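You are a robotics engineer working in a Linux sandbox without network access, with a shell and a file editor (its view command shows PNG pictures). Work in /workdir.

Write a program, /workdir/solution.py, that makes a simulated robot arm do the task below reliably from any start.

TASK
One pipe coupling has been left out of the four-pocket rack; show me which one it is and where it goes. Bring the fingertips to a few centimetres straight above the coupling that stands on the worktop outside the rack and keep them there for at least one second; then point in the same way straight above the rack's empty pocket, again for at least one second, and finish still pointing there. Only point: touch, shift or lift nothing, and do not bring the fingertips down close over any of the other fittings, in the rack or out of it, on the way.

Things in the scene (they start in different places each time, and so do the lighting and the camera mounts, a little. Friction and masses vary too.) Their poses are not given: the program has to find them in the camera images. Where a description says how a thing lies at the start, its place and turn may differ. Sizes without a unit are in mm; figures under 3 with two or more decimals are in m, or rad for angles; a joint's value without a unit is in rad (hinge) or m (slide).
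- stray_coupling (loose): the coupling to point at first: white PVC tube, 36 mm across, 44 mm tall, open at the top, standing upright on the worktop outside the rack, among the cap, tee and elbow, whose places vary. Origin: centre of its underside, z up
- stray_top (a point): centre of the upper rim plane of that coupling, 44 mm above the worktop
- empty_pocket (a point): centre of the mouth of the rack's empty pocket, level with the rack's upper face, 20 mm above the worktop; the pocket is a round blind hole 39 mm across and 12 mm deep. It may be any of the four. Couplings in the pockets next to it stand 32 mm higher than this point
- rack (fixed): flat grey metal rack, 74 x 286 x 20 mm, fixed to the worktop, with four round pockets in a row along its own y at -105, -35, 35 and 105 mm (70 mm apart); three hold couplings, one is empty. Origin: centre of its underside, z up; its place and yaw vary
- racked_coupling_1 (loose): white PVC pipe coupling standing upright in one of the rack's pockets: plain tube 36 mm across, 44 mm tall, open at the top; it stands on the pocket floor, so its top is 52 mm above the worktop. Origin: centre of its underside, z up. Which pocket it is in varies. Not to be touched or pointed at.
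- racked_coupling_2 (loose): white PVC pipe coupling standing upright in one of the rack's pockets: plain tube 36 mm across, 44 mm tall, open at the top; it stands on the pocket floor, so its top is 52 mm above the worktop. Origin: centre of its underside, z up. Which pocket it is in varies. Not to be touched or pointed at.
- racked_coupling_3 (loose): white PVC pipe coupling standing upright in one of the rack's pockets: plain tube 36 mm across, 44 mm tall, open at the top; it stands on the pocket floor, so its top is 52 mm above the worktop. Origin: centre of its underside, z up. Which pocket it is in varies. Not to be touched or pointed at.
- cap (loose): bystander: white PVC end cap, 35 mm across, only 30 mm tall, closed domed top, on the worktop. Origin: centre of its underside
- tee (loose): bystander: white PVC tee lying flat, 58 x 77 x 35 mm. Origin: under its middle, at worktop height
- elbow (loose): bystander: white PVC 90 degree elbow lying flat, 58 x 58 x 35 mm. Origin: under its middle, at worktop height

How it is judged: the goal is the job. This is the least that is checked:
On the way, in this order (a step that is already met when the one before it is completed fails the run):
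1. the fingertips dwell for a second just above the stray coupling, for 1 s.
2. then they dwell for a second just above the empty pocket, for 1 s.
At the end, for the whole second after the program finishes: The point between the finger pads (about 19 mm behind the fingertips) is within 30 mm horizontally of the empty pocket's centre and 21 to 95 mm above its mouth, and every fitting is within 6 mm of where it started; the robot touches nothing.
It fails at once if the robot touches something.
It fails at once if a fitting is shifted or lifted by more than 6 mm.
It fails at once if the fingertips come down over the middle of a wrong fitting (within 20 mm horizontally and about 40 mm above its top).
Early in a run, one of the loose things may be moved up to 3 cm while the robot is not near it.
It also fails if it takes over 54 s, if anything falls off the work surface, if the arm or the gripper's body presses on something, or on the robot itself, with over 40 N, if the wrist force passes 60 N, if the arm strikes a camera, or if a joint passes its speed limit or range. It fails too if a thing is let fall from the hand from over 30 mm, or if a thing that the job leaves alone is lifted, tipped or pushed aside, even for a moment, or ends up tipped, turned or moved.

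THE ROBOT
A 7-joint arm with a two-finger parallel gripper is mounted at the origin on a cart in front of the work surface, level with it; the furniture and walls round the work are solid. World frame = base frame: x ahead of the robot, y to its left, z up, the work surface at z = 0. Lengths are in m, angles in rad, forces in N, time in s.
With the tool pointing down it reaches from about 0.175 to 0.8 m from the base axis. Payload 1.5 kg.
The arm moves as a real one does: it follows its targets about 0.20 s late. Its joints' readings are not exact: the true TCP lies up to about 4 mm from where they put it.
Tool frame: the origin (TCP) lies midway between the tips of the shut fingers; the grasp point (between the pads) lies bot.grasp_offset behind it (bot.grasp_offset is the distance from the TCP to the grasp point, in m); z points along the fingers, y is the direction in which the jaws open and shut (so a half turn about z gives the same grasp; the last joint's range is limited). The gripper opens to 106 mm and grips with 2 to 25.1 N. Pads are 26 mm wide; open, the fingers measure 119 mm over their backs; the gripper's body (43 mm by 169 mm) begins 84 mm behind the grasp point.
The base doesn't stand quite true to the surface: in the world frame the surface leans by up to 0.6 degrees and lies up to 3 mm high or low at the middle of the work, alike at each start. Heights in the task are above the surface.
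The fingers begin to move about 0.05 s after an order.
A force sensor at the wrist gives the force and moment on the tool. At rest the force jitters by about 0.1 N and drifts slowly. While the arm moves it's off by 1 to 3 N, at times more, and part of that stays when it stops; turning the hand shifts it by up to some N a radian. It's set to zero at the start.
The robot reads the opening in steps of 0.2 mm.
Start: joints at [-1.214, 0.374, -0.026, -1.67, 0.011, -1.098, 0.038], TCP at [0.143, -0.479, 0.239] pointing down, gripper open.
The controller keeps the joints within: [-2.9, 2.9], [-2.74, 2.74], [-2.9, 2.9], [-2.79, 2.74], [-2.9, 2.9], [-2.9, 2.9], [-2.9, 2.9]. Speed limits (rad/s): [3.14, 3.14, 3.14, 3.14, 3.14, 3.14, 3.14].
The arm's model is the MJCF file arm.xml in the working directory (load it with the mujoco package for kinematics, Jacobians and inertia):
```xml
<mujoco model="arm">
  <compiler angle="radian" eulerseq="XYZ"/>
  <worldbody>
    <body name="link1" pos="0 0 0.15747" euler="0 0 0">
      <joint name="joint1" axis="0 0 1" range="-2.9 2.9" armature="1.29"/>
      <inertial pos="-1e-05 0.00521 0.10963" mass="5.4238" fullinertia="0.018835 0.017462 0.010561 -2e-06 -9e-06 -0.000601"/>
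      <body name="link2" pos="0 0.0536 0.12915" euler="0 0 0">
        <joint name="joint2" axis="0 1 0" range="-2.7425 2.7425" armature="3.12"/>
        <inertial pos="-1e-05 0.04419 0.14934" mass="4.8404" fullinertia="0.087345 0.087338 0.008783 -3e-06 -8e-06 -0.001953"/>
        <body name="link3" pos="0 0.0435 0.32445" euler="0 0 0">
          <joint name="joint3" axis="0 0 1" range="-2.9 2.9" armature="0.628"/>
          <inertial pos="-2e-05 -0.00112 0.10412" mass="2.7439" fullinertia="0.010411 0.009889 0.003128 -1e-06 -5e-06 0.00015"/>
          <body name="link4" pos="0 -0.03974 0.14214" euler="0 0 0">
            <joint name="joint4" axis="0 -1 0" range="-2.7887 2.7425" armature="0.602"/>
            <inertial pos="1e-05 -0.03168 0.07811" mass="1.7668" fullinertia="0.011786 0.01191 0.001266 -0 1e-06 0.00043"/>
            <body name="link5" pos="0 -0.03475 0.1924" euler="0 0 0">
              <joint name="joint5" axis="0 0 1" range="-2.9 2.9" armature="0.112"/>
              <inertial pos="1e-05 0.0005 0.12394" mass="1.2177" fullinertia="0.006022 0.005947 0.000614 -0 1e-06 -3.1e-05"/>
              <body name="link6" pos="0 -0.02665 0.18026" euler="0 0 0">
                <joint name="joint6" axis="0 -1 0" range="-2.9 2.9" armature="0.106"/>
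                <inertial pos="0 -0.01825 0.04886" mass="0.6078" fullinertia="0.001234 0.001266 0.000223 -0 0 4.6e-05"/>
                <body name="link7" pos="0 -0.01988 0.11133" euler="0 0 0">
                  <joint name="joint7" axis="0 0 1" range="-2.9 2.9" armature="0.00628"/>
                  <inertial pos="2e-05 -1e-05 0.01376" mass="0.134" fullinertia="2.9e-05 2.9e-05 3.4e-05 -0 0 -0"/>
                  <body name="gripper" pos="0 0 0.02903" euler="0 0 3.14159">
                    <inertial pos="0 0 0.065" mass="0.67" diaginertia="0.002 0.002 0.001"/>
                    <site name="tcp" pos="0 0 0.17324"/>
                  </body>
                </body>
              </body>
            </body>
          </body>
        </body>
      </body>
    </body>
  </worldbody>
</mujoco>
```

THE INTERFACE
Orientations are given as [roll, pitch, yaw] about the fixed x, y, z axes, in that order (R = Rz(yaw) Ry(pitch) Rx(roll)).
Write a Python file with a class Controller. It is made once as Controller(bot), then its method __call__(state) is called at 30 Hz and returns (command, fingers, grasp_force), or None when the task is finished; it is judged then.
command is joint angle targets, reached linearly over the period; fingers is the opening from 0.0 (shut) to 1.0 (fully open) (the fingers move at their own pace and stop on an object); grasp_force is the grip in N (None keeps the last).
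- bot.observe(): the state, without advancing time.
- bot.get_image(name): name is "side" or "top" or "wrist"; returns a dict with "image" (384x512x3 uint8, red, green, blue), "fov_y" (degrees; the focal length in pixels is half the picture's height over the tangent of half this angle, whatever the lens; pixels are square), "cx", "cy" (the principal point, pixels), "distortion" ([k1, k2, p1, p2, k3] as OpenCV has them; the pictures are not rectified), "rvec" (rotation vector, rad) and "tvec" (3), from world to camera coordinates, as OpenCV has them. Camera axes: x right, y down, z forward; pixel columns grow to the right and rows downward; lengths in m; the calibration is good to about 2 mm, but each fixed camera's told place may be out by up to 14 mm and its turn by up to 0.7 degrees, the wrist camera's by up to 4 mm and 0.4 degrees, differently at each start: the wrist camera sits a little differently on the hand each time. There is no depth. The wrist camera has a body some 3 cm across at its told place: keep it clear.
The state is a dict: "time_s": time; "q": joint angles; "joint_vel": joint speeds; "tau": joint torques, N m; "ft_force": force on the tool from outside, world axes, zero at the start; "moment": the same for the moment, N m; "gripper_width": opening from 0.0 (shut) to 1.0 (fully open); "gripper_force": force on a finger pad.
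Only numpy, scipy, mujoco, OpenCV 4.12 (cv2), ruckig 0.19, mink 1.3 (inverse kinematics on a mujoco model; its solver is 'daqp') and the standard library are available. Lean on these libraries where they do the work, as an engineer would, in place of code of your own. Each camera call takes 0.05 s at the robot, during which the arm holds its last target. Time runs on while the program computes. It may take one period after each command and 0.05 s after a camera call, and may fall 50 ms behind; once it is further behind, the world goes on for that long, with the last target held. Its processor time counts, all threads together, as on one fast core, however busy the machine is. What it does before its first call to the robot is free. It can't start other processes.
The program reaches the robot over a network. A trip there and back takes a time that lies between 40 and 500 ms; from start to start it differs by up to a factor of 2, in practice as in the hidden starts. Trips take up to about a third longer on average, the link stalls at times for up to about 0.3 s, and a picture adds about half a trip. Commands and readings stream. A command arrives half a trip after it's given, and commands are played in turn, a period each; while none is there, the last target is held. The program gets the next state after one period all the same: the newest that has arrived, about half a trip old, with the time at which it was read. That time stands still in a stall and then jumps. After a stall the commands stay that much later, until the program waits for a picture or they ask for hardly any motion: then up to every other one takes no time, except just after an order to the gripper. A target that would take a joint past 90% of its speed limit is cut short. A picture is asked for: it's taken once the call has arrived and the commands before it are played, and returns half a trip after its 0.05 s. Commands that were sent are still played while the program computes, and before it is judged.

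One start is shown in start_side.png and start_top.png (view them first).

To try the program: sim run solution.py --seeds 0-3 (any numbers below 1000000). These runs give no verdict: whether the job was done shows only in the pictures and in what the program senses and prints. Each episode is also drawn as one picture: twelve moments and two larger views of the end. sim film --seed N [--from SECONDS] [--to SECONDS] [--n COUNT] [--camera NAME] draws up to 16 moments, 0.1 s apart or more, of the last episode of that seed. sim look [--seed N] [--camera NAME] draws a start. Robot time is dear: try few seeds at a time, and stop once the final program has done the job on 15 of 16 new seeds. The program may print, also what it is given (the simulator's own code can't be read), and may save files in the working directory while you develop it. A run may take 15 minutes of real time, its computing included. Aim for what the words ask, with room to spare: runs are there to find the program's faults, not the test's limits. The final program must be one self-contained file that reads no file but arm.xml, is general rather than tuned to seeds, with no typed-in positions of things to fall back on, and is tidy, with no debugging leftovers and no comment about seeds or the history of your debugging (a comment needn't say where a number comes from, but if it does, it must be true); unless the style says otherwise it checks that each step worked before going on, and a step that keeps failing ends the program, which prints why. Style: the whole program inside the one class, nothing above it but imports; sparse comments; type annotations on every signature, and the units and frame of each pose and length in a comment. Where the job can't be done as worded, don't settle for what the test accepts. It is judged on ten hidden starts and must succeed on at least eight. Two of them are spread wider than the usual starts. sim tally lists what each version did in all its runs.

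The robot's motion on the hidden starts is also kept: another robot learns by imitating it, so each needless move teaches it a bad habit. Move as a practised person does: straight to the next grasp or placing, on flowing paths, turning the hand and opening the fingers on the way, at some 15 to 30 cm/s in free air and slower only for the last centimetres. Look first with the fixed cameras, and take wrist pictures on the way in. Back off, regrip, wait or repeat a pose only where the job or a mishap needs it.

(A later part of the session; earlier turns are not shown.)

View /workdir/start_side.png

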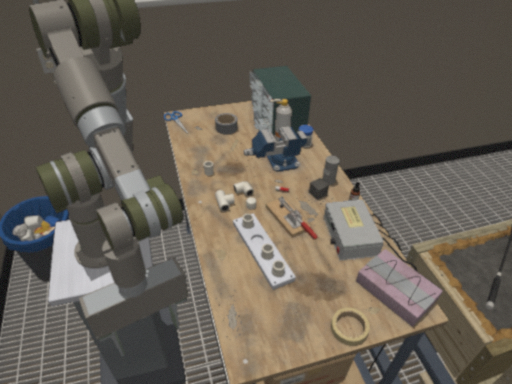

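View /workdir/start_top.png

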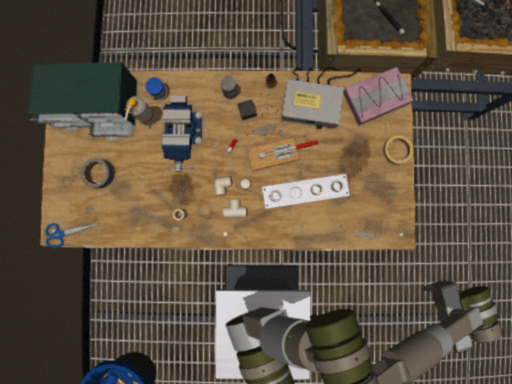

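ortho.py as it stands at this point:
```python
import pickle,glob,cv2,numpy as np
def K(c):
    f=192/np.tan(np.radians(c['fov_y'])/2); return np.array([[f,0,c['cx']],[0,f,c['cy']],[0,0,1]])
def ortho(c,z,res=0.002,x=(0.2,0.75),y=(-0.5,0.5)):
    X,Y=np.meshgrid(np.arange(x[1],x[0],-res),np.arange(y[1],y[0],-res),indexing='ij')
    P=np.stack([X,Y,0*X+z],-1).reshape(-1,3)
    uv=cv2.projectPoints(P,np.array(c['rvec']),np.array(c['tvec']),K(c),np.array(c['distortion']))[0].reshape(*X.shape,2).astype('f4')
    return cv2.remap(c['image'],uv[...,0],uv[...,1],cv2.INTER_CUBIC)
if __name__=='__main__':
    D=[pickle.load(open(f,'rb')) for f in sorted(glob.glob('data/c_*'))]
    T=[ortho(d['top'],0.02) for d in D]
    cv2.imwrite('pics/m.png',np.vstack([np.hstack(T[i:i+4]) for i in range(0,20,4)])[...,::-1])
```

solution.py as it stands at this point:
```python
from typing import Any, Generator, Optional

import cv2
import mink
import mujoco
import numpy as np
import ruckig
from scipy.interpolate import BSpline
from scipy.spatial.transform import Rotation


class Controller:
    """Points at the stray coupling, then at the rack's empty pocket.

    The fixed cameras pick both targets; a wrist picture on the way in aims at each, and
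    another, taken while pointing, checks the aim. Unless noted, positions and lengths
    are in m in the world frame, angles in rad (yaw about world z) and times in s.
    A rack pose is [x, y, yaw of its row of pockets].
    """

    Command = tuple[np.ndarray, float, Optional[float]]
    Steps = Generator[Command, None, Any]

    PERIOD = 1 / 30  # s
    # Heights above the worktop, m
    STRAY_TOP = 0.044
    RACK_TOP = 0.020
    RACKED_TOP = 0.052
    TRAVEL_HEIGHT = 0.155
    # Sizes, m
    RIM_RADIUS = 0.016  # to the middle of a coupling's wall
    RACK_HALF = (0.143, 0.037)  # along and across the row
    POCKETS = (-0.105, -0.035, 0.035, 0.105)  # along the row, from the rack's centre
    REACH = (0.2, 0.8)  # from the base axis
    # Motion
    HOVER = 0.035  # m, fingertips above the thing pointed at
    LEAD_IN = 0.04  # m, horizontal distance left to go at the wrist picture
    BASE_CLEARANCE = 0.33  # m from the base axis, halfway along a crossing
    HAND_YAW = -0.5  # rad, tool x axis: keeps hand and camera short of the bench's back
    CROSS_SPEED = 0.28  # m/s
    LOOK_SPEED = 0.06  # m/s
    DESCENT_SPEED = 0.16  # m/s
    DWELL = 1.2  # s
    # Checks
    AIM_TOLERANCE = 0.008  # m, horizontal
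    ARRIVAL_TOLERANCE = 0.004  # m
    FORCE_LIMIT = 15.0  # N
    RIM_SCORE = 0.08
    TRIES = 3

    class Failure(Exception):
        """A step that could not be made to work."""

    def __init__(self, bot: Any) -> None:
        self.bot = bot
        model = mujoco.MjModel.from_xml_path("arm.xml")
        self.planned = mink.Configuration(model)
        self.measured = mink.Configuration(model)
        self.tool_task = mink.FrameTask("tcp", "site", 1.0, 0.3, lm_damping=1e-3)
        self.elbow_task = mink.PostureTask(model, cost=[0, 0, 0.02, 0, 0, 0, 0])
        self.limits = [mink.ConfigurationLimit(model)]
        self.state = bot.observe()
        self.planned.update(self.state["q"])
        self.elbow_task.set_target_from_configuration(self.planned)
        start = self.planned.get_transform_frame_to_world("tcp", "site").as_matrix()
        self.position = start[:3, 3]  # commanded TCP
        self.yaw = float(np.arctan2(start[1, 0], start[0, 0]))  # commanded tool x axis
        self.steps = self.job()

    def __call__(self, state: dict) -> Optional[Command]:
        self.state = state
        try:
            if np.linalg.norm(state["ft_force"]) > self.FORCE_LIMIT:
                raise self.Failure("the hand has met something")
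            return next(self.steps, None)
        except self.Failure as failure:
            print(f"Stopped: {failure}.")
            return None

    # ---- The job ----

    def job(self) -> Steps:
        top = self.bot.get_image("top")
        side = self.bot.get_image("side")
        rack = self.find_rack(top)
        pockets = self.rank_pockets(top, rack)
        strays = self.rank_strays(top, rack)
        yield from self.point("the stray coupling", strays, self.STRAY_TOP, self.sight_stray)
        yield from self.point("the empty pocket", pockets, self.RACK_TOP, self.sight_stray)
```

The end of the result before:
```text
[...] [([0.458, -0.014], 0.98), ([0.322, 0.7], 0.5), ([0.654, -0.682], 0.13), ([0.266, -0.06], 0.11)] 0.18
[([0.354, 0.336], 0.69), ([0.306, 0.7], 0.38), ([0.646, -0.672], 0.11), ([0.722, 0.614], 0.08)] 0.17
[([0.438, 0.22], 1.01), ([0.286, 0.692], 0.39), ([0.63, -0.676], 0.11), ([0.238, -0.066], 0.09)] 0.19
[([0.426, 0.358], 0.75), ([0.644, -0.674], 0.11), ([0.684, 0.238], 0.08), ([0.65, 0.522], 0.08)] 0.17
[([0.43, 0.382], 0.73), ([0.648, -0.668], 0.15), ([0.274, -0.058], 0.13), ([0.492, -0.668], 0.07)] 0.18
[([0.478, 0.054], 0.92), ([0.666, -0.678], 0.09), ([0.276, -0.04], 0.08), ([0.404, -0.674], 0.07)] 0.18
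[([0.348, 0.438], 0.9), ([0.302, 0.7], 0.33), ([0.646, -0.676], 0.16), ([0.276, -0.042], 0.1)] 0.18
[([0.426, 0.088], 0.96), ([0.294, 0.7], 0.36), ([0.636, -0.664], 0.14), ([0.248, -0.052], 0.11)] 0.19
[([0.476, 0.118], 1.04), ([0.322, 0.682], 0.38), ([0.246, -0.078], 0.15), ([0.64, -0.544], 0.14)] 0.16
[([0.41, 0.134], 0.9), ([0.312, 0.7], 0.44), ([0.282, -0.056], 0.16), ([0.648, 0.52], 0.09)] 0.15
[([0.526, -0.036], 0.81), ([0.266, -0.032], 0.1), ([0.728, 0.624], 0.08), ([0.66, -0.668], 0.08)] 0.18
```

```bash
cd /workdir; python - <<'E'
s=open('solution.py').read()
s=s[:s.index("    def job(self)")]
s+='''    def job(self) -> Steps:
        rack, pockets, strays = self.survey()
        yield from self.point("the stray coupling", strays, self.STRAY_TOP, self.sight_stray)
        self.row_yaw = rack[2]
        yield from self.point("the empty pocket", pockets, self.RACK_TOP, self.sight_pocket)

    def point(self, name: str, guesses: list, top: float, sight: Callable) -> Steps:
        """Points at the first guess the wrist camera confirms; top is the thing's height."""
        for guess in guesses:
            yield from self.cross_to(guess.xy)
            for _ in range(self.TRIES):
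                aim = sight(self.bot.get_image("wrist"), guess)
                if aim is not None:
                    break
            if aim is not None:
                break
        else:
            raise self.Failure(f"the wrist camera cannot find {name}")

'''
E
cat > solution.py <<'E'
from functools import partial
from typing import Any, Callable, Generator, Optional

import cv2
import mink
import mujoco
import numpy as np
import ruckig
from scipy.interpolate import BSpline


class Controller:
    """Points at the stray coupling, then at the rack's empty pocket.

    The top camera picks both targets; a wrist picture on the way in aims at each, and
    another, taken while pointing, checks the aim. Unless noted, positions and lengths
    are in m in the world frame, angles in rad (yaw about world z) and times in s.
    A rack pose is [x, y, yaw of its row of pockets].
    """

    Command = tuple[np.ndarray, float, Optional[float]]
    Steps = Generator[Command, None, Any]
    Sight = Callable[[dict, np.ndarray], Optional[np.ndarray]]

    PERIOD = 1 / 30  # s
    # Heights above the worktop, m
    STRAY_TOP = 0.044
    RACK_TOP = 0.020
    RACKED_TOP = 0.052
    TRAVEL_HEIGHT = 0.155
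    # Sizes, m
    RIM_RADIUS = 0.0158  # to the middle of a coupling's wall
    RACK_HALF = (0.143, 0.037)  # along and across the row
    POCKETS = (-0.105, -0.035, 0.035, 0.105)  # along the row, from the rack's centre
    # The ground searched in the top picture, world xy, m
    AREA_CENTRE = (0.5, 0.0)
    AREA_HALF = (0.3, 0.66)
    # Motion
    HOVER = 0.035  # m, fingertips above the thing pointed at
    LEAD_IN = 0.04  # m, horizontal distance left to go at the wrist picture
    BASE_CLEARANCE = 0.33  # m from the base axis, halfway along a crossing
    HAND_YAW = -0.5  # rad, tool x axis: keeps hand and camera short of the bench's back
    CROSS_SPEED = 0.28  # m/s
    LOOK_SPEED = 0.05  # m/s
    DESCENT_SPEED = 0.16  # m/s
    DWELL = 1.15  # s
    # Checks
    AIM_TOLERANCE = 0.008  # m, horizontal
    ARRIVAL_TOLERANCE = 0.005  # m
    FORCE_LIMIT = 15.0  # N
    TRIES = 3

    class Failure(Exception):
        """A step that could not be made to work."""

    def __init__(self, bot: Any) -> None:
        self.bot = bot
        model = mujoco.MjModel.from_xml_path("arm.xml")
        self.planned = mink.Configuration(model)
        self.measured = mink.Configuration(model)
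        self.tool_task = mink.FrameTask("tcp", "site", 1.0, 0.3)
        self.elbow_task = mink.PostureTask(model, cost=[0, 0, 0.02, 0, 0, 0, 0])
        self.limits = [mink.ConfigurationLimit(model)]
        self.state = bot.observe()
        self.planned.update(self.state["q"])
        self.elbow_task.set_target_from_configuration(self.planned)
        start = self.planned.get_transform_frame_to_world("tcp", "site").as_matrix()
        self.position = start[:3, 3]  # commanded TCP, world, m
        self.yaw = float(np.arctan2(start[1, 0], start[0, 0]))  # commanded tool x axis, rad
        self.fingers = 1.0
        self.steps = self.job()

    def __call__(self, state: dict) -> Optional[Command]:
        self.state = state
        try:
            if np.linalg.norm(state["ft_force"]) > self.FORCE_LIMIT:
                raise self.Failure("the hand has met something")
            return next(self.steps, None)
        except self.Failure as failure:
            print(f"Stopped: {failure}.")
            return None

    # ---- The job ----

    def job(self) -> Steps:
        rack, order, strays = self.survey()
        pockets = self.pocket_centres(rack)
        yield from self.point(
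            "the stray coupling", self.STRAY_TOP, [(xy, self.sight_stray) for xy in strays])
        yield from self.point(
            "the empty pocket", self.RACK_TOP,
            [(pockets[k], partial(self.sight_pocket, rack[2], k)) for k in order])

    def survey(self) -> tuple[np.ndarray, list[int], list[np.ndarray]]:
        """The rack's pose, its pockets from emptiest to fullest, and likely strays' xy."""
        for _ in range(self.TRIES):
            top = self.bot.get_image("top")
            rack = self.find_rack(top)
            strays = [] if rack is None else self.find_strays(top, rack)
            if strays:
                return rack, self.rank_pockets(top, rack), strays
        raise self.Failure(f"the top camera shows no {'rack' if rack is None else 'stray coupling'}")

    def point(self, name: str, top: float, guesses: list[tuple[np.ndarray, Sight]]) -> Steps:
        """Points at the first guess (xy) that its sight confirms; top is the thing's height."""
        for guess, sight in guesses:
            yield from self.cross_to(guess)
            aim = yield from self.look(sight, guess)
            if aim is not None:
                break
        else:
            raise self.Failure(f"the wrist camera cannot find {name}")
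        for _ in range(self.TRIES):
            yield from self.descend_to(np.append(aim, top + self.HOVER))
            arrival = self.state["time_s"]
            seen = yield from self.look(sight, aim)
            if seen is None:
                raise self.Failure(f"{name} is not under the fingertips")
            if np.linalg.norm(seen - aim) < self.AIM_TOLERANCE:
                while self.state["time_s"] < arrival + self.DWELL:
                    yield self.command()
                print(f"Pointed at {name}, x {aim[0]:.3f} m, y {aim[1]:.3f} m.")
                return
            aim = seen
        raise self.Failure(f"the aim at {name} does not settle")

    def look(self, sight: Sight, guess: np.ndarray) -> Steps:
        """Returns the xy that sight finds near guess in a wrist picture, or None."""
        for _ in range(self.TRIES):
            seen = sight(self.bot.get_image("wrist"), guess)
            if seen is not None:
                return seen
            yield self.command()
        return None

    # ---- Motion ----

    def cross_to(self, goal: np.ndarray) -> Steps:
        """Crosses well above the fittings to just short of goal (xy), shutting the fingers."""
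        self.fingers = 0.0
        start = self.position
        span = goal - start[:2]
        distance = max(float(np.linalg.norm(span)), 1e-6)
        heading = span / distance
        end = np.append(goal - heading * min(self.LEAD_IN, distance / 3), self.TRAVEL_HEIGHT)
        points = [start]
        if start[2] < self.TRAVEL_HEIGHT - 0.02:
            points.append(np.append(start[:2], self.TRAVEL_HEIGHT - 0.01))
            points.append(np.append(start[:2] + heading * min(0.08, distance / 3),
                                    self.TRAVEL_HEIGHT + 0.005))
        middle = (points[-1] + end) / 2
        middle[:2] *= max(1.0, self.BASE_CLEARANCE / np.linalg.norm(middle[:2]))
        yield from self.follow([*points, middle, end], self.CROSS_SPEED, self.LOOK_SPEED)

    def descend_to(self, goal: np.ndarray) -> Steps:
        """Curves over goal (xyz) and comes straight down to it; ends when the arm is there."""
        corner = np.append(goal[:2], 0.8 * self.position[2] + 0.2 * goal[2])
        yield from self.follow([self.position, corner, goal], self.DESCENT_SPEED, 0.0)
        deadline = self.state["time_s"] + 3.0
        while np.linalg.norm(self.measured_tcp() - goal) > self.ARRIVAL_TOLERANCE:
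            if self.state["time_s"] > deadline:
                raise self.Failure("the arm does not arrive at the pointing pose")
            yield self.command()

    def follow(self, points: list[np.ndarray], speed: float, end_speed: float) -> Steps:
        """Moves the TCP along the B-spline on these control points (speeds in m/s)."""
        knots = np.r_[0, 0, np.linspace(0, 1, len(points) - 1), 1, 1]
        path = BSpline(knots, np.array(points), 2)(np.linspace(0, 1, 600))
        along = np.r_[0, np.cumsum(np.linalg.norm(np.diff(path, axis=0), axis=1))]
        length = max(along[-1], 1e-4)
        request = ruckig.InputParameter(1)
        request.current_position, request.target_position = [0.0], [length]
        request.target_velocity = [min(end_speed, length)]
        request.max_velocity, request.max_acceleration, request.max_jerk = [speed], [0.6], [4.0]
        profile = ruckig.Trajectory(1)
        ruckig.Ruckig(1).calculate(request, profile)
        start_yaw = self.yaw
        count = int(np.ceil(profile.duration / self.PERIOD))
        for moment in np.linspace(0, profile.duration, count + 1)[1:]:
            done = profile.at_time(moment)[0][0]
            self.position = np.array([np.interp(done, along, axis) for axis in path.T])
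            self.yaw = start_yaw + (self.HAND_YAW - start_yaw) * done / length
            yield self.command()

    def command(self) -> Command:
        """Joint targets for the commanded position and yaw, the tool pointing down."""
        self.tool_task.set_target(mink.SE3.from_rotation_and_translation(
            mink.SO3.from_rpy_radians(np.pi, 0.0, self.yaw), self.position))
        for _ in range(2):
            velocity = mink.solve_ik(self.planned, [self.tool_task, self.elbow_task],
                                     self.PERIOD, "daqp", damping=1e-5, limits=self.limits)
            self.planned.integrate_inplace(velocity, self.PERIOD)
        return self.planned.q, self.fingers, 2.0

    def measured_tcp(self) -> np.ndarray:
        self.measured.update(self.state["q"])
        return self.measured.get_transform_frame_to_world("tcp", "site").translation()

    # ---- Top camera ----

    def find_rack(self, shot: dict) -> Optional[np.ndarray]:
        """The pose of the grey rectangle of the rack's size that has wood all round it."""
        step = 0.005  # m a cell
        cells = self.grid(self.AREA_CENTRE, self.AREA_HALF, step)
        grey = self.greyness(self.sample(shot, cells, self.RACK_TOP))
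        offsets = self.grid((0, 0), (0.165, 0.165), step)
        best, rack = -np.inf, None
        for yaw in np.radians(np.arange(0, 180, 4)):
            beyond = (np.abs(offsets @ self.rotation(yaw)) - self.RACK_HALF).max(axis=-1)
            plate, band = beyond < 0, (beyond > 0) & (beyond < 0.015)
            kernel = plate / plate.sum() - band / band.sum()
            fit = cv2.filter2D(grey, -1, kernel, borderType=cv2.BORDER_REPLICATE)
            if fit.max() > best:
                best, rack = fit.max(), np.append(cells[self.peak(fit)], yaw)
        for reach in (0.006, 0.002):  # m
            shifts = self.grid((0, 0), (reach, reach), reach / 3)
            poses = [rack + (0, 0, turn) for turn in np.linspace(-1, 1, 7) * reach / 0.12]
            fits = np.array([self.outline_fit(shot, pose, shifts, 0.004) for pose in poses])
            index, *cell = self.peak(fits)
            rack = poses[index] + np.append(shifts[tuple(cell)], 0)
        self.log("rack", best, fits.max(), rack)
        return rack if fits.max() > 0.15 else None

    def rank_pockets(self, shot: dict, rack: np.ndarray) -> list[int]:
        """Pocket numbers, emptiest first: a coupling darkens and tints the bare metal."""
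        offsets = self.grid((0, 0), (0.02, 0.02), 0.002).reshape(-1, 2)
        disc = offsets[np.linalg.norm(offsets, axis=1) < 0.02]
        colour = self.sample(shot, self.pocket_centres(rack)[:, None] + disc, self.RACKED_TOP)
        tint = (colour[..., 2] - colour[..., 0]).std(axis=1)
        shade = colour[..., 2].std(axis=1)
        self.log("pockets", tint, shade)
        return np.argsort(tint * shade).tolist()

    def find_strays(self, shot: dict, rack: np.ndarray) -> list[np.ndarray]:
        """The xy of white rings of a coupling's size outside the rack, clearest first."""
        step = 0.0025  # m a cell
        cells = self.grid(self.AREA_CENTRE, self.AREA_HALF, step)
        fit = self.rim_fit(self.sample(shot, cells, self.STRAY_TOP), step, 0.010)
        local = np.abs((cells - rack[:2]) @ self.rotation(rack[2]))
        fit[(local < self.RACK_HALF).all(axis=-1)] = 0
        strays = []
        while len(strays) < self.TRIES and fit.max() > 0.15:
            strays.append(cells[self.peak(fit)])
            self.log("stray", strays[-1], fit.max())
            fit[np.linalg.norm(cells - strays[-1], axis=-1) < 0.04] = 0
        self.log("next", fit.max())
        return strays

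    # ---- Wrist camera ----

    def sight_stray(self, shot: dict, guess: np.ndarray) -> Optional[np.ndarray]:
        """The xy of the rim of a coupling that stands on wood near guess, or None."""
        step = 0.001  # m a cell
        cells = self.grid(guess, (0.1, 0.1), step)
        fit = self.rim_fit(self.sample(shot, cells, self.STRAY_TOP), step, 0.004)
        fit[np.linalg.norm(cells - guess, axis=-1) > 0.078] = 0
        self.log("sight", cells[self.peak(fit)], fit.max())
        return cells[self.peak(fit)] if fit.max() > 0.05 else None

    def sight_pocket(self, yaw: float, number: int, shot: dict,
                     guess: np.ndarray) -> Optional[np.ndarray]:
        """The xy of this pocket near guess; None if the rack is not there or the pocket is full."""
        step, reach = 0.001, 0.045  # m a cell; m searched each way
        rack = np.append(guess - self.POCKETS[number] * self.rotation(yaw)[:, 0], yaw)
        shifts = self.grid((0, 0), (reach, reach), step)
        margin = 22  # cells
        rims = []
        for centre in self.pocket_centres(rack):
            cells = self.grid(centre, (reach + margin * step,) * 2, step)
            fit = self.rim_fit(self.sample(shot, cells, self.RACKED_TOP), step, 0.004)
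            rims.append(fit[margin:-margin, margin:-margin])
        rims = np.maximum(rims, 0)
        outline = self.outline_fit(shot, rack, shifts[::3, ::3], 0.003)
        outline = cv2.resize(outline, shifts.shape[:2])
        cell = self.peak(outline + rims.sum(axis=0))
        filled = rims[(slice(None), *cell)]
        self.log("pocket", guess + shifts[cell], number, filled, outline[cell])
        return guess + shifts[cell]

    # ---- Picture measures ----

    def rim_fit(self, colour: np.ndarray, step: float, gap: float) -> np.ndarray:
        """For each cell of a plan view, how much whiter a rim round it is than what lies
        gap (m) inside and outside of it. step is the cell size (m)."""
        white = colour.min(axis=-1) + self.greyness(colour)
        radii = np.array([-gap, 0, gap]) + self.RIM_RADIUS
        ridges = []
        for angle in np.arange(16) * np.pi / 8:
            inner, rim, outer = (
                cv2.warpAffine(white, np.array([[1, 0, r * np.cos(angle)], [0, 1, r * np.sin(angle)]]),
                               white.shape[::-1], borderMode=cv2.BORDER_REPLICATE)
                for r in radii / step)
            ridges.append(rim - np.maximum(inner, outer))
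        return np.sort(np.stack(ridges, axis=-1))[..., 2:11].mean(axis=-1)

    def outline_fit(self, shot: dict, rack: np.ndarray, shifts: np.ndarray, gap: float) -> np.ndarray:
        """For each xy shift of the rack, how much greyer it is gap (m) inside its edge than outside."""
        sides = [(u, v) for u in np.linspace(-0.9, 0.9, 14) for v in (-1, 1)]
        ends = [(u, v) for u in (-1, 1) for v in np.linspace(-0.8, 0.8, 6)]
        corners = np.array(sides + ends)
        edge, outward = corners * self.RACK_HALF, np.trunc(corners)
        inner, outer = (
            self.greyness(self.sample(
                shot, shifts.reshape(-1, 1, 2) + rack[:2] + ring @ self.rotation(rack[2]).T,
                self.RACK_TOP))
            for ring in (edge - gap * outward, edge + gap * outward))
        return (inner - outer).mean(axis=1).reshape(shifts.shape[:-1])

    @staticmethod
    def greyness(colour: np.ndarray) -> np.ndarray:
        """0 for white or grey and well below it for wood, in light or shadow alike."""
        return np.minimum(colour[..., 2] - colour[..., 0], 0)

    @staticmethod
    def sample(shot: dict, xy: np.ndarray, height: float) -> np.ndarray:
        """Log RGB seen at a 2-D array of world xy on the level plane at this height."""
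        rotation = cv2.Rodrigues(np.asarray(shot["rvec"], float))[0]
        seen = xy @ rotation[:, :2].T + (rotation[:, 2] * height + shot["tvec"])  # camera frame
        x, y = seen[..., 0] / seen[..., 2], seen[..., 1] / seen[..., 2]
        k1, k2, p1, p2, k3 = shot["distortion"]
        r2 = np.minimum(x * x + y * y, 1.5)
        radial = 1 + r2 * (k1 + r2 * (k2 + r2 * k3))
        focal = shot["image"].shape[0] / 2 / np.tan(np.radians(shot["fov_y"]) / 2)  # pixels
        u = shot["cx"] + focal * (x * radial + 2 * p1 * x * y + p2 * (r2 + 2 * x * x))
        v = shot["cy"] + focal * (y * radial + 2 * p2 * x * y + p1 * (r2 + 2 * y * y))
        rgb = cv2.remap(shot["image"], u.astype(np.float32), v.astype(np.float32), cv2.INTER_CUBIC)
        return np.log(rgb.astype(np.float32) + 4)

    # ---- Plane geometry ----

    def pocket_centres(self, rack: np.ndarray) -> np.ndarray:
        return rack[:2] + np.outer(self.POCKETS, self.rotation(rack[2])[:, 0])

    @staticmethod
    def grid(centre: Any, half: tuple[float, float], step: float) -> np.ndarray:
        """The xy of cells step apart that cover centre +- half."""
        axes = [c + step * np.arange(-round(h / step), round(h / step) + 1)
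                for c, h in zip(centre, half)]
        return np.stack(np.meshgrid(*axes, indexing="ij"), axis=-1)

    @staticmethod
    def rotation(yaw: float) -> np.ndarray:
        return np.array([[np.cos(yaw), -np.sin(yaw)], [np.sin(yaw), np.cos(yaw)]])

    @staticmethod
    def peak(values: np.ndarray) -> tuple[int, ...]:
        return np.unravel_index(np.argmax(values), values.shape)

    def log(self, *a):
        print(*[np.round(x, 3) if not isinstance(x, str) else x for x in a], end=' | ')
E
cat > off.py <<'E'
import pickle,glob,cv2,numpy as np,time
from solution import Controller
cv2.setNumThreads(1)
D=[pickle.load(open(f,'rb')) for f in sorted(glob.glob('data/c_*'))]
class B:
    def __init__(s,x): s.x=x
    def observe(s): return s.x['st']
    def get_image(s,n): return s.x[n]
for x in D:
    c=Controller(B(x));t=time.time();r=c.survey();print(r[1],round(time.time()-t,2))
E
python off.py
```

```text
rack 0.811 0.158 [0.805 0.494 0.056] | stray [0.478 0.245] 1.181 | stray [ 0.28  -0.035] 0.202 | stray [0.732 0.608] 0.158 | next 0.13 | pockets [0.038 0.138 0.035 0.029] [0.076 0.369 0.281 0.194] | [0, 3, 2, 1] 0.35
rack 0.521 0.563 [ 0.544 -0.228  1.902] | stray [0.498 0.145] 0.898 | stray [ 0.267 -0.025] 0.206 | stray [0.227 0.145] 0.188 | next 0.152 | pockets [0.053 0.055 0.059 0.008] [0.314 0.309 0.289 0.114] | [3, 0, 2, 1] 0.31
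rack 0.808 0.157 [ 0.807  0.497 -0.067] | stray [0.478 0.173] 0.866 | stray [ 0.285 -0.04 ] 0.226 | stray [0.738 0.618] 0.171 | next 0.137 | pockets [0.033 0.184 0.069 0.231] [0.091 0.541 0.537 0.51 ] | [0, 2, 1, 3] 0.31
rack 0.477 0.448 [ 0.409 -0.161  1.74 ] | stray [0.422 0.168] 0.873 | stray [ 0.26  -0.058] 0.204 | stray [0.72  0.598] 0.173 | next 0.156 | pockets [0.055 0.005 0.046 0.042] [0.247 0.066 0.132 0.104] | [1, 3, 2, 0] 0.3
rack 0.457 0.473 [ 0.516 -0.198  1.648] | stray [0.482 0.335] 0.919 | stray [ 0.258 -0.055] 0.221 | stray [0.718 0.605] 0.183 | next 0.132 | pockets [0.01  0.04  0.033 0.027] [0.123 0.254 0.208 0.178] | [0, 3, 2, 1] 0.3
rack 0.571 0.589 [ 0.509 -0.248  1.589] | stray [0.335 0.255] 0.989 | stray [ 0.275 -0.062] 0.287 | stray [0.725 0.602] 0.18 | next 0.161 | pockets [0.079 0.074 0.011 0.047] [0.429 0.394 0.105 0.268] | [2, 3, 1, 0] 0.31
rack 0.541 0.592 [ 0.466 -0.149  1.499] | stray [0.388 0.148] 0.956 | stray [ 0.267 -0.055] 0.259 | stray [0.712 0.605] 0.206 | next 0.141 | pockets [0.034 0.033 0.031 0.009] [0.257 0.216 0.177 0.044] | [3, 2, 1, 0] 0.3
rack 0.517 0.543 [ 0.481 -0.241  1.578] | stray [0.51  0.072] 1.057 | stray [ 0.28 -0.04] 0.254 | stray [0.722 0.61 ] 0.232 | next 0.147 | pockets [0.048 0.004 0.029 0.023] [0.407 0.123 0.281 0.23 ] | [1, 3, 2, 0] 0.33
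rack 0.753 0.198 [0.8   0.491 0.067] | stray [0.425 0.385] 1.09 | stray [ 0.272 -0.068] 0.191 | stray [0.725 0.602] 0.19 | next 0.121 | pockets [0.036 0.164 0.06  0.043] [0.104 0.458 0.322 0.114] | [0, 3, 2, 1] 0.31
rack 0.643 0.138 [0.802 0.498 0.061] | rack 0.643 0.138 [0.802 0.498 0.061] | rack 0.643 0.138 [0.802 0.498 0.061] | 
Traceback (most recent call last):
  File "/workdir/off.py", line 10, in <module>
    c=Controller(B(x));t=time.time();r=c.survey();print(r[1],round(time.time()-t,2))
                                       ~~~~~~~~^^
  File "/workdir/solution.py", line 102, in survey
    raise self.Failure(f"the top camera shows no {'rack' if rack is None else 'stray coupling'}")
solution.Controller.Failure: the top camera shows no rack
```

```bash
cd /workdir; python - <<'E'
s=open('solution.py').read()
s=s.replace('''        grey = self.greyness(self.sample(shot, cells, self.RACK_TOP))
''','''        white = self.whiteness(self.sample(shot, cells, self.RACK_TOP))
        too_far = np.linalg.norm(cells, axis=-1) > self.REACH
''')
s=s.replace('''            fit = cv2.filter2D(grey, -1, kernel, borderType=cv2.BORDER_REPLICATE)
''','''            fit = cv2.filter2D(white, -1, kernel)
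            fit[too_far] = -np.inf
''')
s=s.replace("white = colour.min(axis=-1) + self.greyness(colour)","white = self.whiteness(colour)")
s=s.replace('''    @staticmethod
    def greyness''','''    def whiteness(self, colour: np.ndarray) -> np.ndarray:
        return colour.min(axis=-1) + self.greyness(colour)

    @staticmethod
    def greyness''')
s=s.replace('''    AREA_HALF = (0.3, 0.66)
''','''    AREA_HALF = (0.3, 0.66)
    REACH = 0.8  # from the base axis
''')
s=s.replace('''.all(axis=-1)] = 0
''','''.all(axis=-1)] = 0
        fit[np.linalg.norm(cells, axis=-1) > self.REACH] = 0
''')
s=s.replace("and fit.max() > 0.15","and fit.max() > 0.35").replace("rack if fits.max() > 0.15","rack if fits.max() > 0.2")
open('solution.py','w').write(s)
E
python off.py
cat > mkdev.sh <<'E'
python - <<'P'
s=open('/workdir/solution.py').read().replace('class Controller:','class Base:')
s+='''
import pickle,time,os
class Spy:
    def __init__(s,b): s.b=b; s.shots=[]
    def observe(s): return s.b.observe()
    def get_image(s,n):
        r=s.b.get_image(n); s.shots.append((n,s.b.observe()['time_s'],r)); return r
class Controller(Base):
    def __init__(s,b):
        s.tr=[]; s.calls=[]; super().__init__(Spy(b))
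    def sight_stray(s,shot,g):
        r=super().sight_stray(shot,g); s.calls.append(('s',shot,g,r)); return r
    def sight_pocket(s,y,n,shot,g):
        r=super().sight_pocket(y,n,shot,g); s.calls.append(('p',shot,g,r,y,n)); return r
    def __call__(s,st):
        r=super().__call__(st)
        s.tr.append((st['time_s'],*s.measured_tcp(),*s.position,np.linalg.norm(st['ft_force']),st['gripper_width'],*st['q']))
        if r is None:
            f='/workdir/data/r_%d_%d.pkl'%(time.time()*1000,os.getpid()); print(f)
            pickle.dump(dict(tr=np.array(s.tr),shots=s.bot.shots,calls=s.calls),open(f,'wb'))
        return r
'''
open('/workdir/dev.py','w').write(s)
P
E
sh mkdev.sh
```

```text
rack 1.053 0.408 [ 0.388 -0.274  1.472] | stray [0.478 0.245] 1.181 | next 0.202 | pockets [0.008 0.045 0.044 0.046] [0.08  0.21  0.183 0.151] | [0, 3, 2, 1] 0.34
rack 1.177 0.565 [ 0.544 -0.227  1.902] | stray [0.498 0.145] 0.898 | next 0.206 | pockets [0.053 0.055 0.059 0.008] [0.312 0.308 0.289 0.114] | [3, 0, 1, 2] 0.31
rack 1.105 0.496 [ 0.469 -0.136  1.508] | stray [0.478 0.173] 0.866 | next 0.226 | pockets [0.005 0.058 0.058 0.054] [0.06  0.174 0.191 0.192] | [0, 1, 3, 2] 0.31
rack 1.184 0.448 [ 0.409 -0.161  1.74 ] | stray [0.422 0.168] 0.873 | next 0.204 | pockets [0.055 0.005 0.046 0.042] [0.247 0.066 0.132 0.104] | [1, 3, 2, 0] 0.3
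rack 1.033 0.474 [ 0.516 -0.198  1.648] | stray [0.482 0.335] 0.919 | next 0.221 | pockets [0.01  0.04  0.033 0.027] [0.123 0.253 0.207 0.178] | [0, 3, 2, 1] 0.26
rack 1.207 0.589 [ 0.509 -0.247  1.589] | stray [0.335 0.255] 0.989 | next 0.287 | pockets [0.078 0.075 0.011 0.047] [0.428 0.394 0.105 0.269] | [2, 3, 1, 0] 0.26
rack 1.128 0.592 [ 0.466 -0.149  1.499] | stray [0.388 0.148] 0.956 | next 0.259 | pockets [0.034 0.033 0.031 0.009] [0.257 0.216 0.177 0.044] | [3, 2, 1, 0] 0.25
rack 1.174 0.543 [ 0.481 -0.241  1.578] | stray [0.51  0.072] 1.057 | next 0.254 | pockets [0.048 0.004 0.029 0.023] [0.407 0.123 0.281 0.23 ] | [1, 3, 2, 0] 0.32
rack 1.226 0.538 [ 0.521 -0.242  1.826] | stray [0.425 0.385] 1.09 | next 0.191 | pockets [0.093 0.012 0.055 0.042] [0.371 0.075 0.246 0.187] | [1, 3, 2, 0] 0.3
rack 1.265 0.529 [ 0.543 -0.206  1.815] | stray [ 0.458 -0.012] 0.943 | next 0.249 | pockets [0.016 0.047 0.043 0.037] [0.153 0.349 0.303 0.264] | [0, 3, 2, 1] 0.32
rack 1.247 0.542 [ 0.495 -0.176  1.536] | stray [0.355 0.338] 0.664 | next 0.186 | pockets [0.071 0.013 0.066 0.064] [0.289 0.096 0.226 0.196] | [1, 3, 2, 0] 0.31
rack 1.088 0.431 [ 0.339 -0.328  1.483] | stray [0.438 0.22 ] 1.068 | next 0.227 | pockets [0.042 0.046 0.045 0.007] [0.259 0.229 0.214 0.134] | [3, 2, 1, 0] 0.3
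rack 1.209 0.52 [ 0.456 -0.118  1.541] | stray [0.428 0.358] 0.734 | next 0.186 | pockets [0.024 0.02  0.003 0.014] [0.257 0.208 0.052 0.126] | [2, 3, 1, 0] 0.29
rack 1.173 0.507 [ 0.515 -0.2    1.868] | stray [0.43  0.382] 0.718 | next 0.209 | pockets [0.073 0.004 0.071 0.069] [0.321 0.124 0.25  0.233] | [1, 3, 2, 0] 0.3
rack 1.12 0.444 [ 0.417 -0.171  1.583] | stray [0.478 0.052] 0.91 | next 0.169 | pockets [0.005 0.057 0.051 0.048] [0.105 0.23  0.188 0.159] | [0, 3, 2, 1] 0.3
rack 0.988 0.505 [ 0.421 -0.237  1.494] | stray [0.348 0.438] 0.903 | next 0.198 | pockets [0.064 0.018 0.047 0.04 ] [0.322 0.122 0.242 0.189] | [1, 3, 2, 0] 0.32
rack 1.187 0.551 [ 0.449 -0.223  1.633] | stray [0.425 0.088] 0.961 | next 0.253 | pockets [0.065 0.064 0.055 0.01 ] [0.323 0.311 0.27  0.087] | [3, 2, 1, 0] 0.3
rack 1.146 0.503 [ 0.483 -0.17   1.628] | stray [0.478 0.118] 1.027 | next 0.316 | pockets [0.042 0.038 0.006 0.026] [0.331 0.28  0.088 0.21 ] | [2, 3, 1, 0] 0.32
rack 1.278 0.56 [ 0.459 -0.135  1.503] | stray [0.41  0.135] 0.883 | next 0.282 | pockets [0.065 0.006 0.057 0.056] [0.22  0.063 0.161 0.144] | [1, 3, 2, 0] 0.31
rack 1.214 0.518 [ 0.492 -0.239  1.503] | stray [ 0.525 -0.035] 0.927 | next 0.246 | pockets [0.057 0.007 0.056 0.05 ] [0.386 0.118 0.3   0.246] | [1, 3, 2, 0] 0.28
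```

```bash
cd /workdir; sim run dev.py --seeds 0,2,13 || sim run dev.py --seeds 0-2
cat > show.py <<'E'
import pickle,glob,cv2,numpy as np,sys
from ortho import K
fs=sorted(glob.glob('data/r_*'))[-int(sys.argv[1]):]
rows=[]
for f in fs:
    R=pickle.load(open(f,'rb'));row=[]
    for c in R['calls'][:4]:
        sh=c[1];im=sh['image'].copy();z,r=(0.044,0.018) if c[0]=='s' else (0.02,0.0195)
        for p,col,rr in ((c[2],(255,0,0),0.002),(c[3],(0,200,0),r)):
            if p is None: continue
            a=np.linspace(0,6.28,17);P=np.c_[p[0]+rr*np.cos(a),p[1]+rr*np.sin(a),0*a+z]
            for u in cv2.projectPoints(P,np.array(sh['rvec']),np.array(sh['tvec']),K(sh),np.array(sh['distortion']))[0][:,0]: cv2.circle(im,tuple(np.round(u).astype(int).tolist()),1,col,-1)
        row.append(im)
    while len(row)<4: row.append(0*R['shots'][0][2]['image'])
    rows.append(np.hstack(row))
cv2.imwrite('pics/m.png',np.vstack(rows)[...,::-1])
E
python show.py 3
```

View /workdir/pics/m.png

```text
seed 0: ran (13.11 s, 0.16 s of it while the program computed)
  peaks (forces smoothed over 0.04 s; joint_speed as a share of its limit): {'wrist_N': 1.2, 'joint_speed': 0.26}
  printed:
    rack 1.053 0.408 [ 0.388 -0.274  1.472] | stray [0.478 0.245] 1.181 | next 0.202 | pockets [0.008 0.045 0.044 0.046] [0.08  0.21  0.183 0.151] | sight [0.46  0.247] 0.885 | sight [0.463 0.245] 0.075 | Pointed at the stray coupling, x 0.460 m, y 0.247 m.
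    pocket [ 0.368 -0.374] 0 [0.    0.    0.    0.486] 0.263 | pocket [ 0.368 -0.374] 0 [0.    0.    0.345 0.   ] 0.174 | Pointed at the empty pocket, x 0.368 m, y -0.374 m.
    /workdir/data/r_1799217505035_1324.pkl
seed 2: ran (12.16 s, 0.17 s of it while the program computed)
  peaks (forces smoothed over 0.04 s; joint_speed as a share of its limit): {'wrist_N': 0.98, 'joint_speed': 0.25}
  printed:
    rack 1.105 0.496 [ 0.469 -0.136  1.508] | stray [0.478 0.173] 0.866 | next 0.226 | pockets [0.005 0.058 0.058 0.054] [0.06  0.174 0.191 0.192] | sight [0.458 0.168] 1.234 | sight [0.459 0.168] 0.526 | Pointed at the stray coupling, x 0.458 m, y 0.169 m.
    pocket [ 0.446 -0.241] 0 [0.    0.    0.004 0.681] 0.37 | pocket [ 0.447 -0.241] 0 [0.    0.22  0.403 0.   ] 0.314 | Pointed at the empty pocket, x 0.446 m, y -0.241 m.
    /workdir/data/r_1799217504723_1327.pkl
seed 13: ran (11.2 s, 0.14 s of it while the program computed)
  peaks (forces smoothed over 0.04 s; joint_speed as a share of its limit): {'wrist_N': 1.16, 'joint_speed': 0.23}
  printed:
    rack 1.12 0.444 [ 0.417 -0.171  1.583] | stray [0.478 0.052] 0.91 | next 0.169 | pockets [0.005 0.057 0.051 0.048] [0.105 0.23  0.188 0.159] | sight [0.459 0.044] 0.347 | sight [0.461 0.044] 0.172 | Pointed at the stray coupling, x 0.459 m, y 0.044 m.
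    pocket [ 0.401 -0.285] 0 [0.    0.    0.245 0.11 ] 0.274 | pocket [ 0.404 -0.288] 0 [0. 0. 0. 0.] 0.3 | Pointed at the empty pocket, x 0.401 m, y -0.285 m.
    /workdir/data/r_1799217502785_1328.pkl
seed 0 drawn, picture: /workdir/pics/film_23_0.png
seed 2 drawn, picture: /workdir/pics/film_23_2.png
seed 13 drawn, picture: /workdir/pics/film_23_13.png
3 run
```

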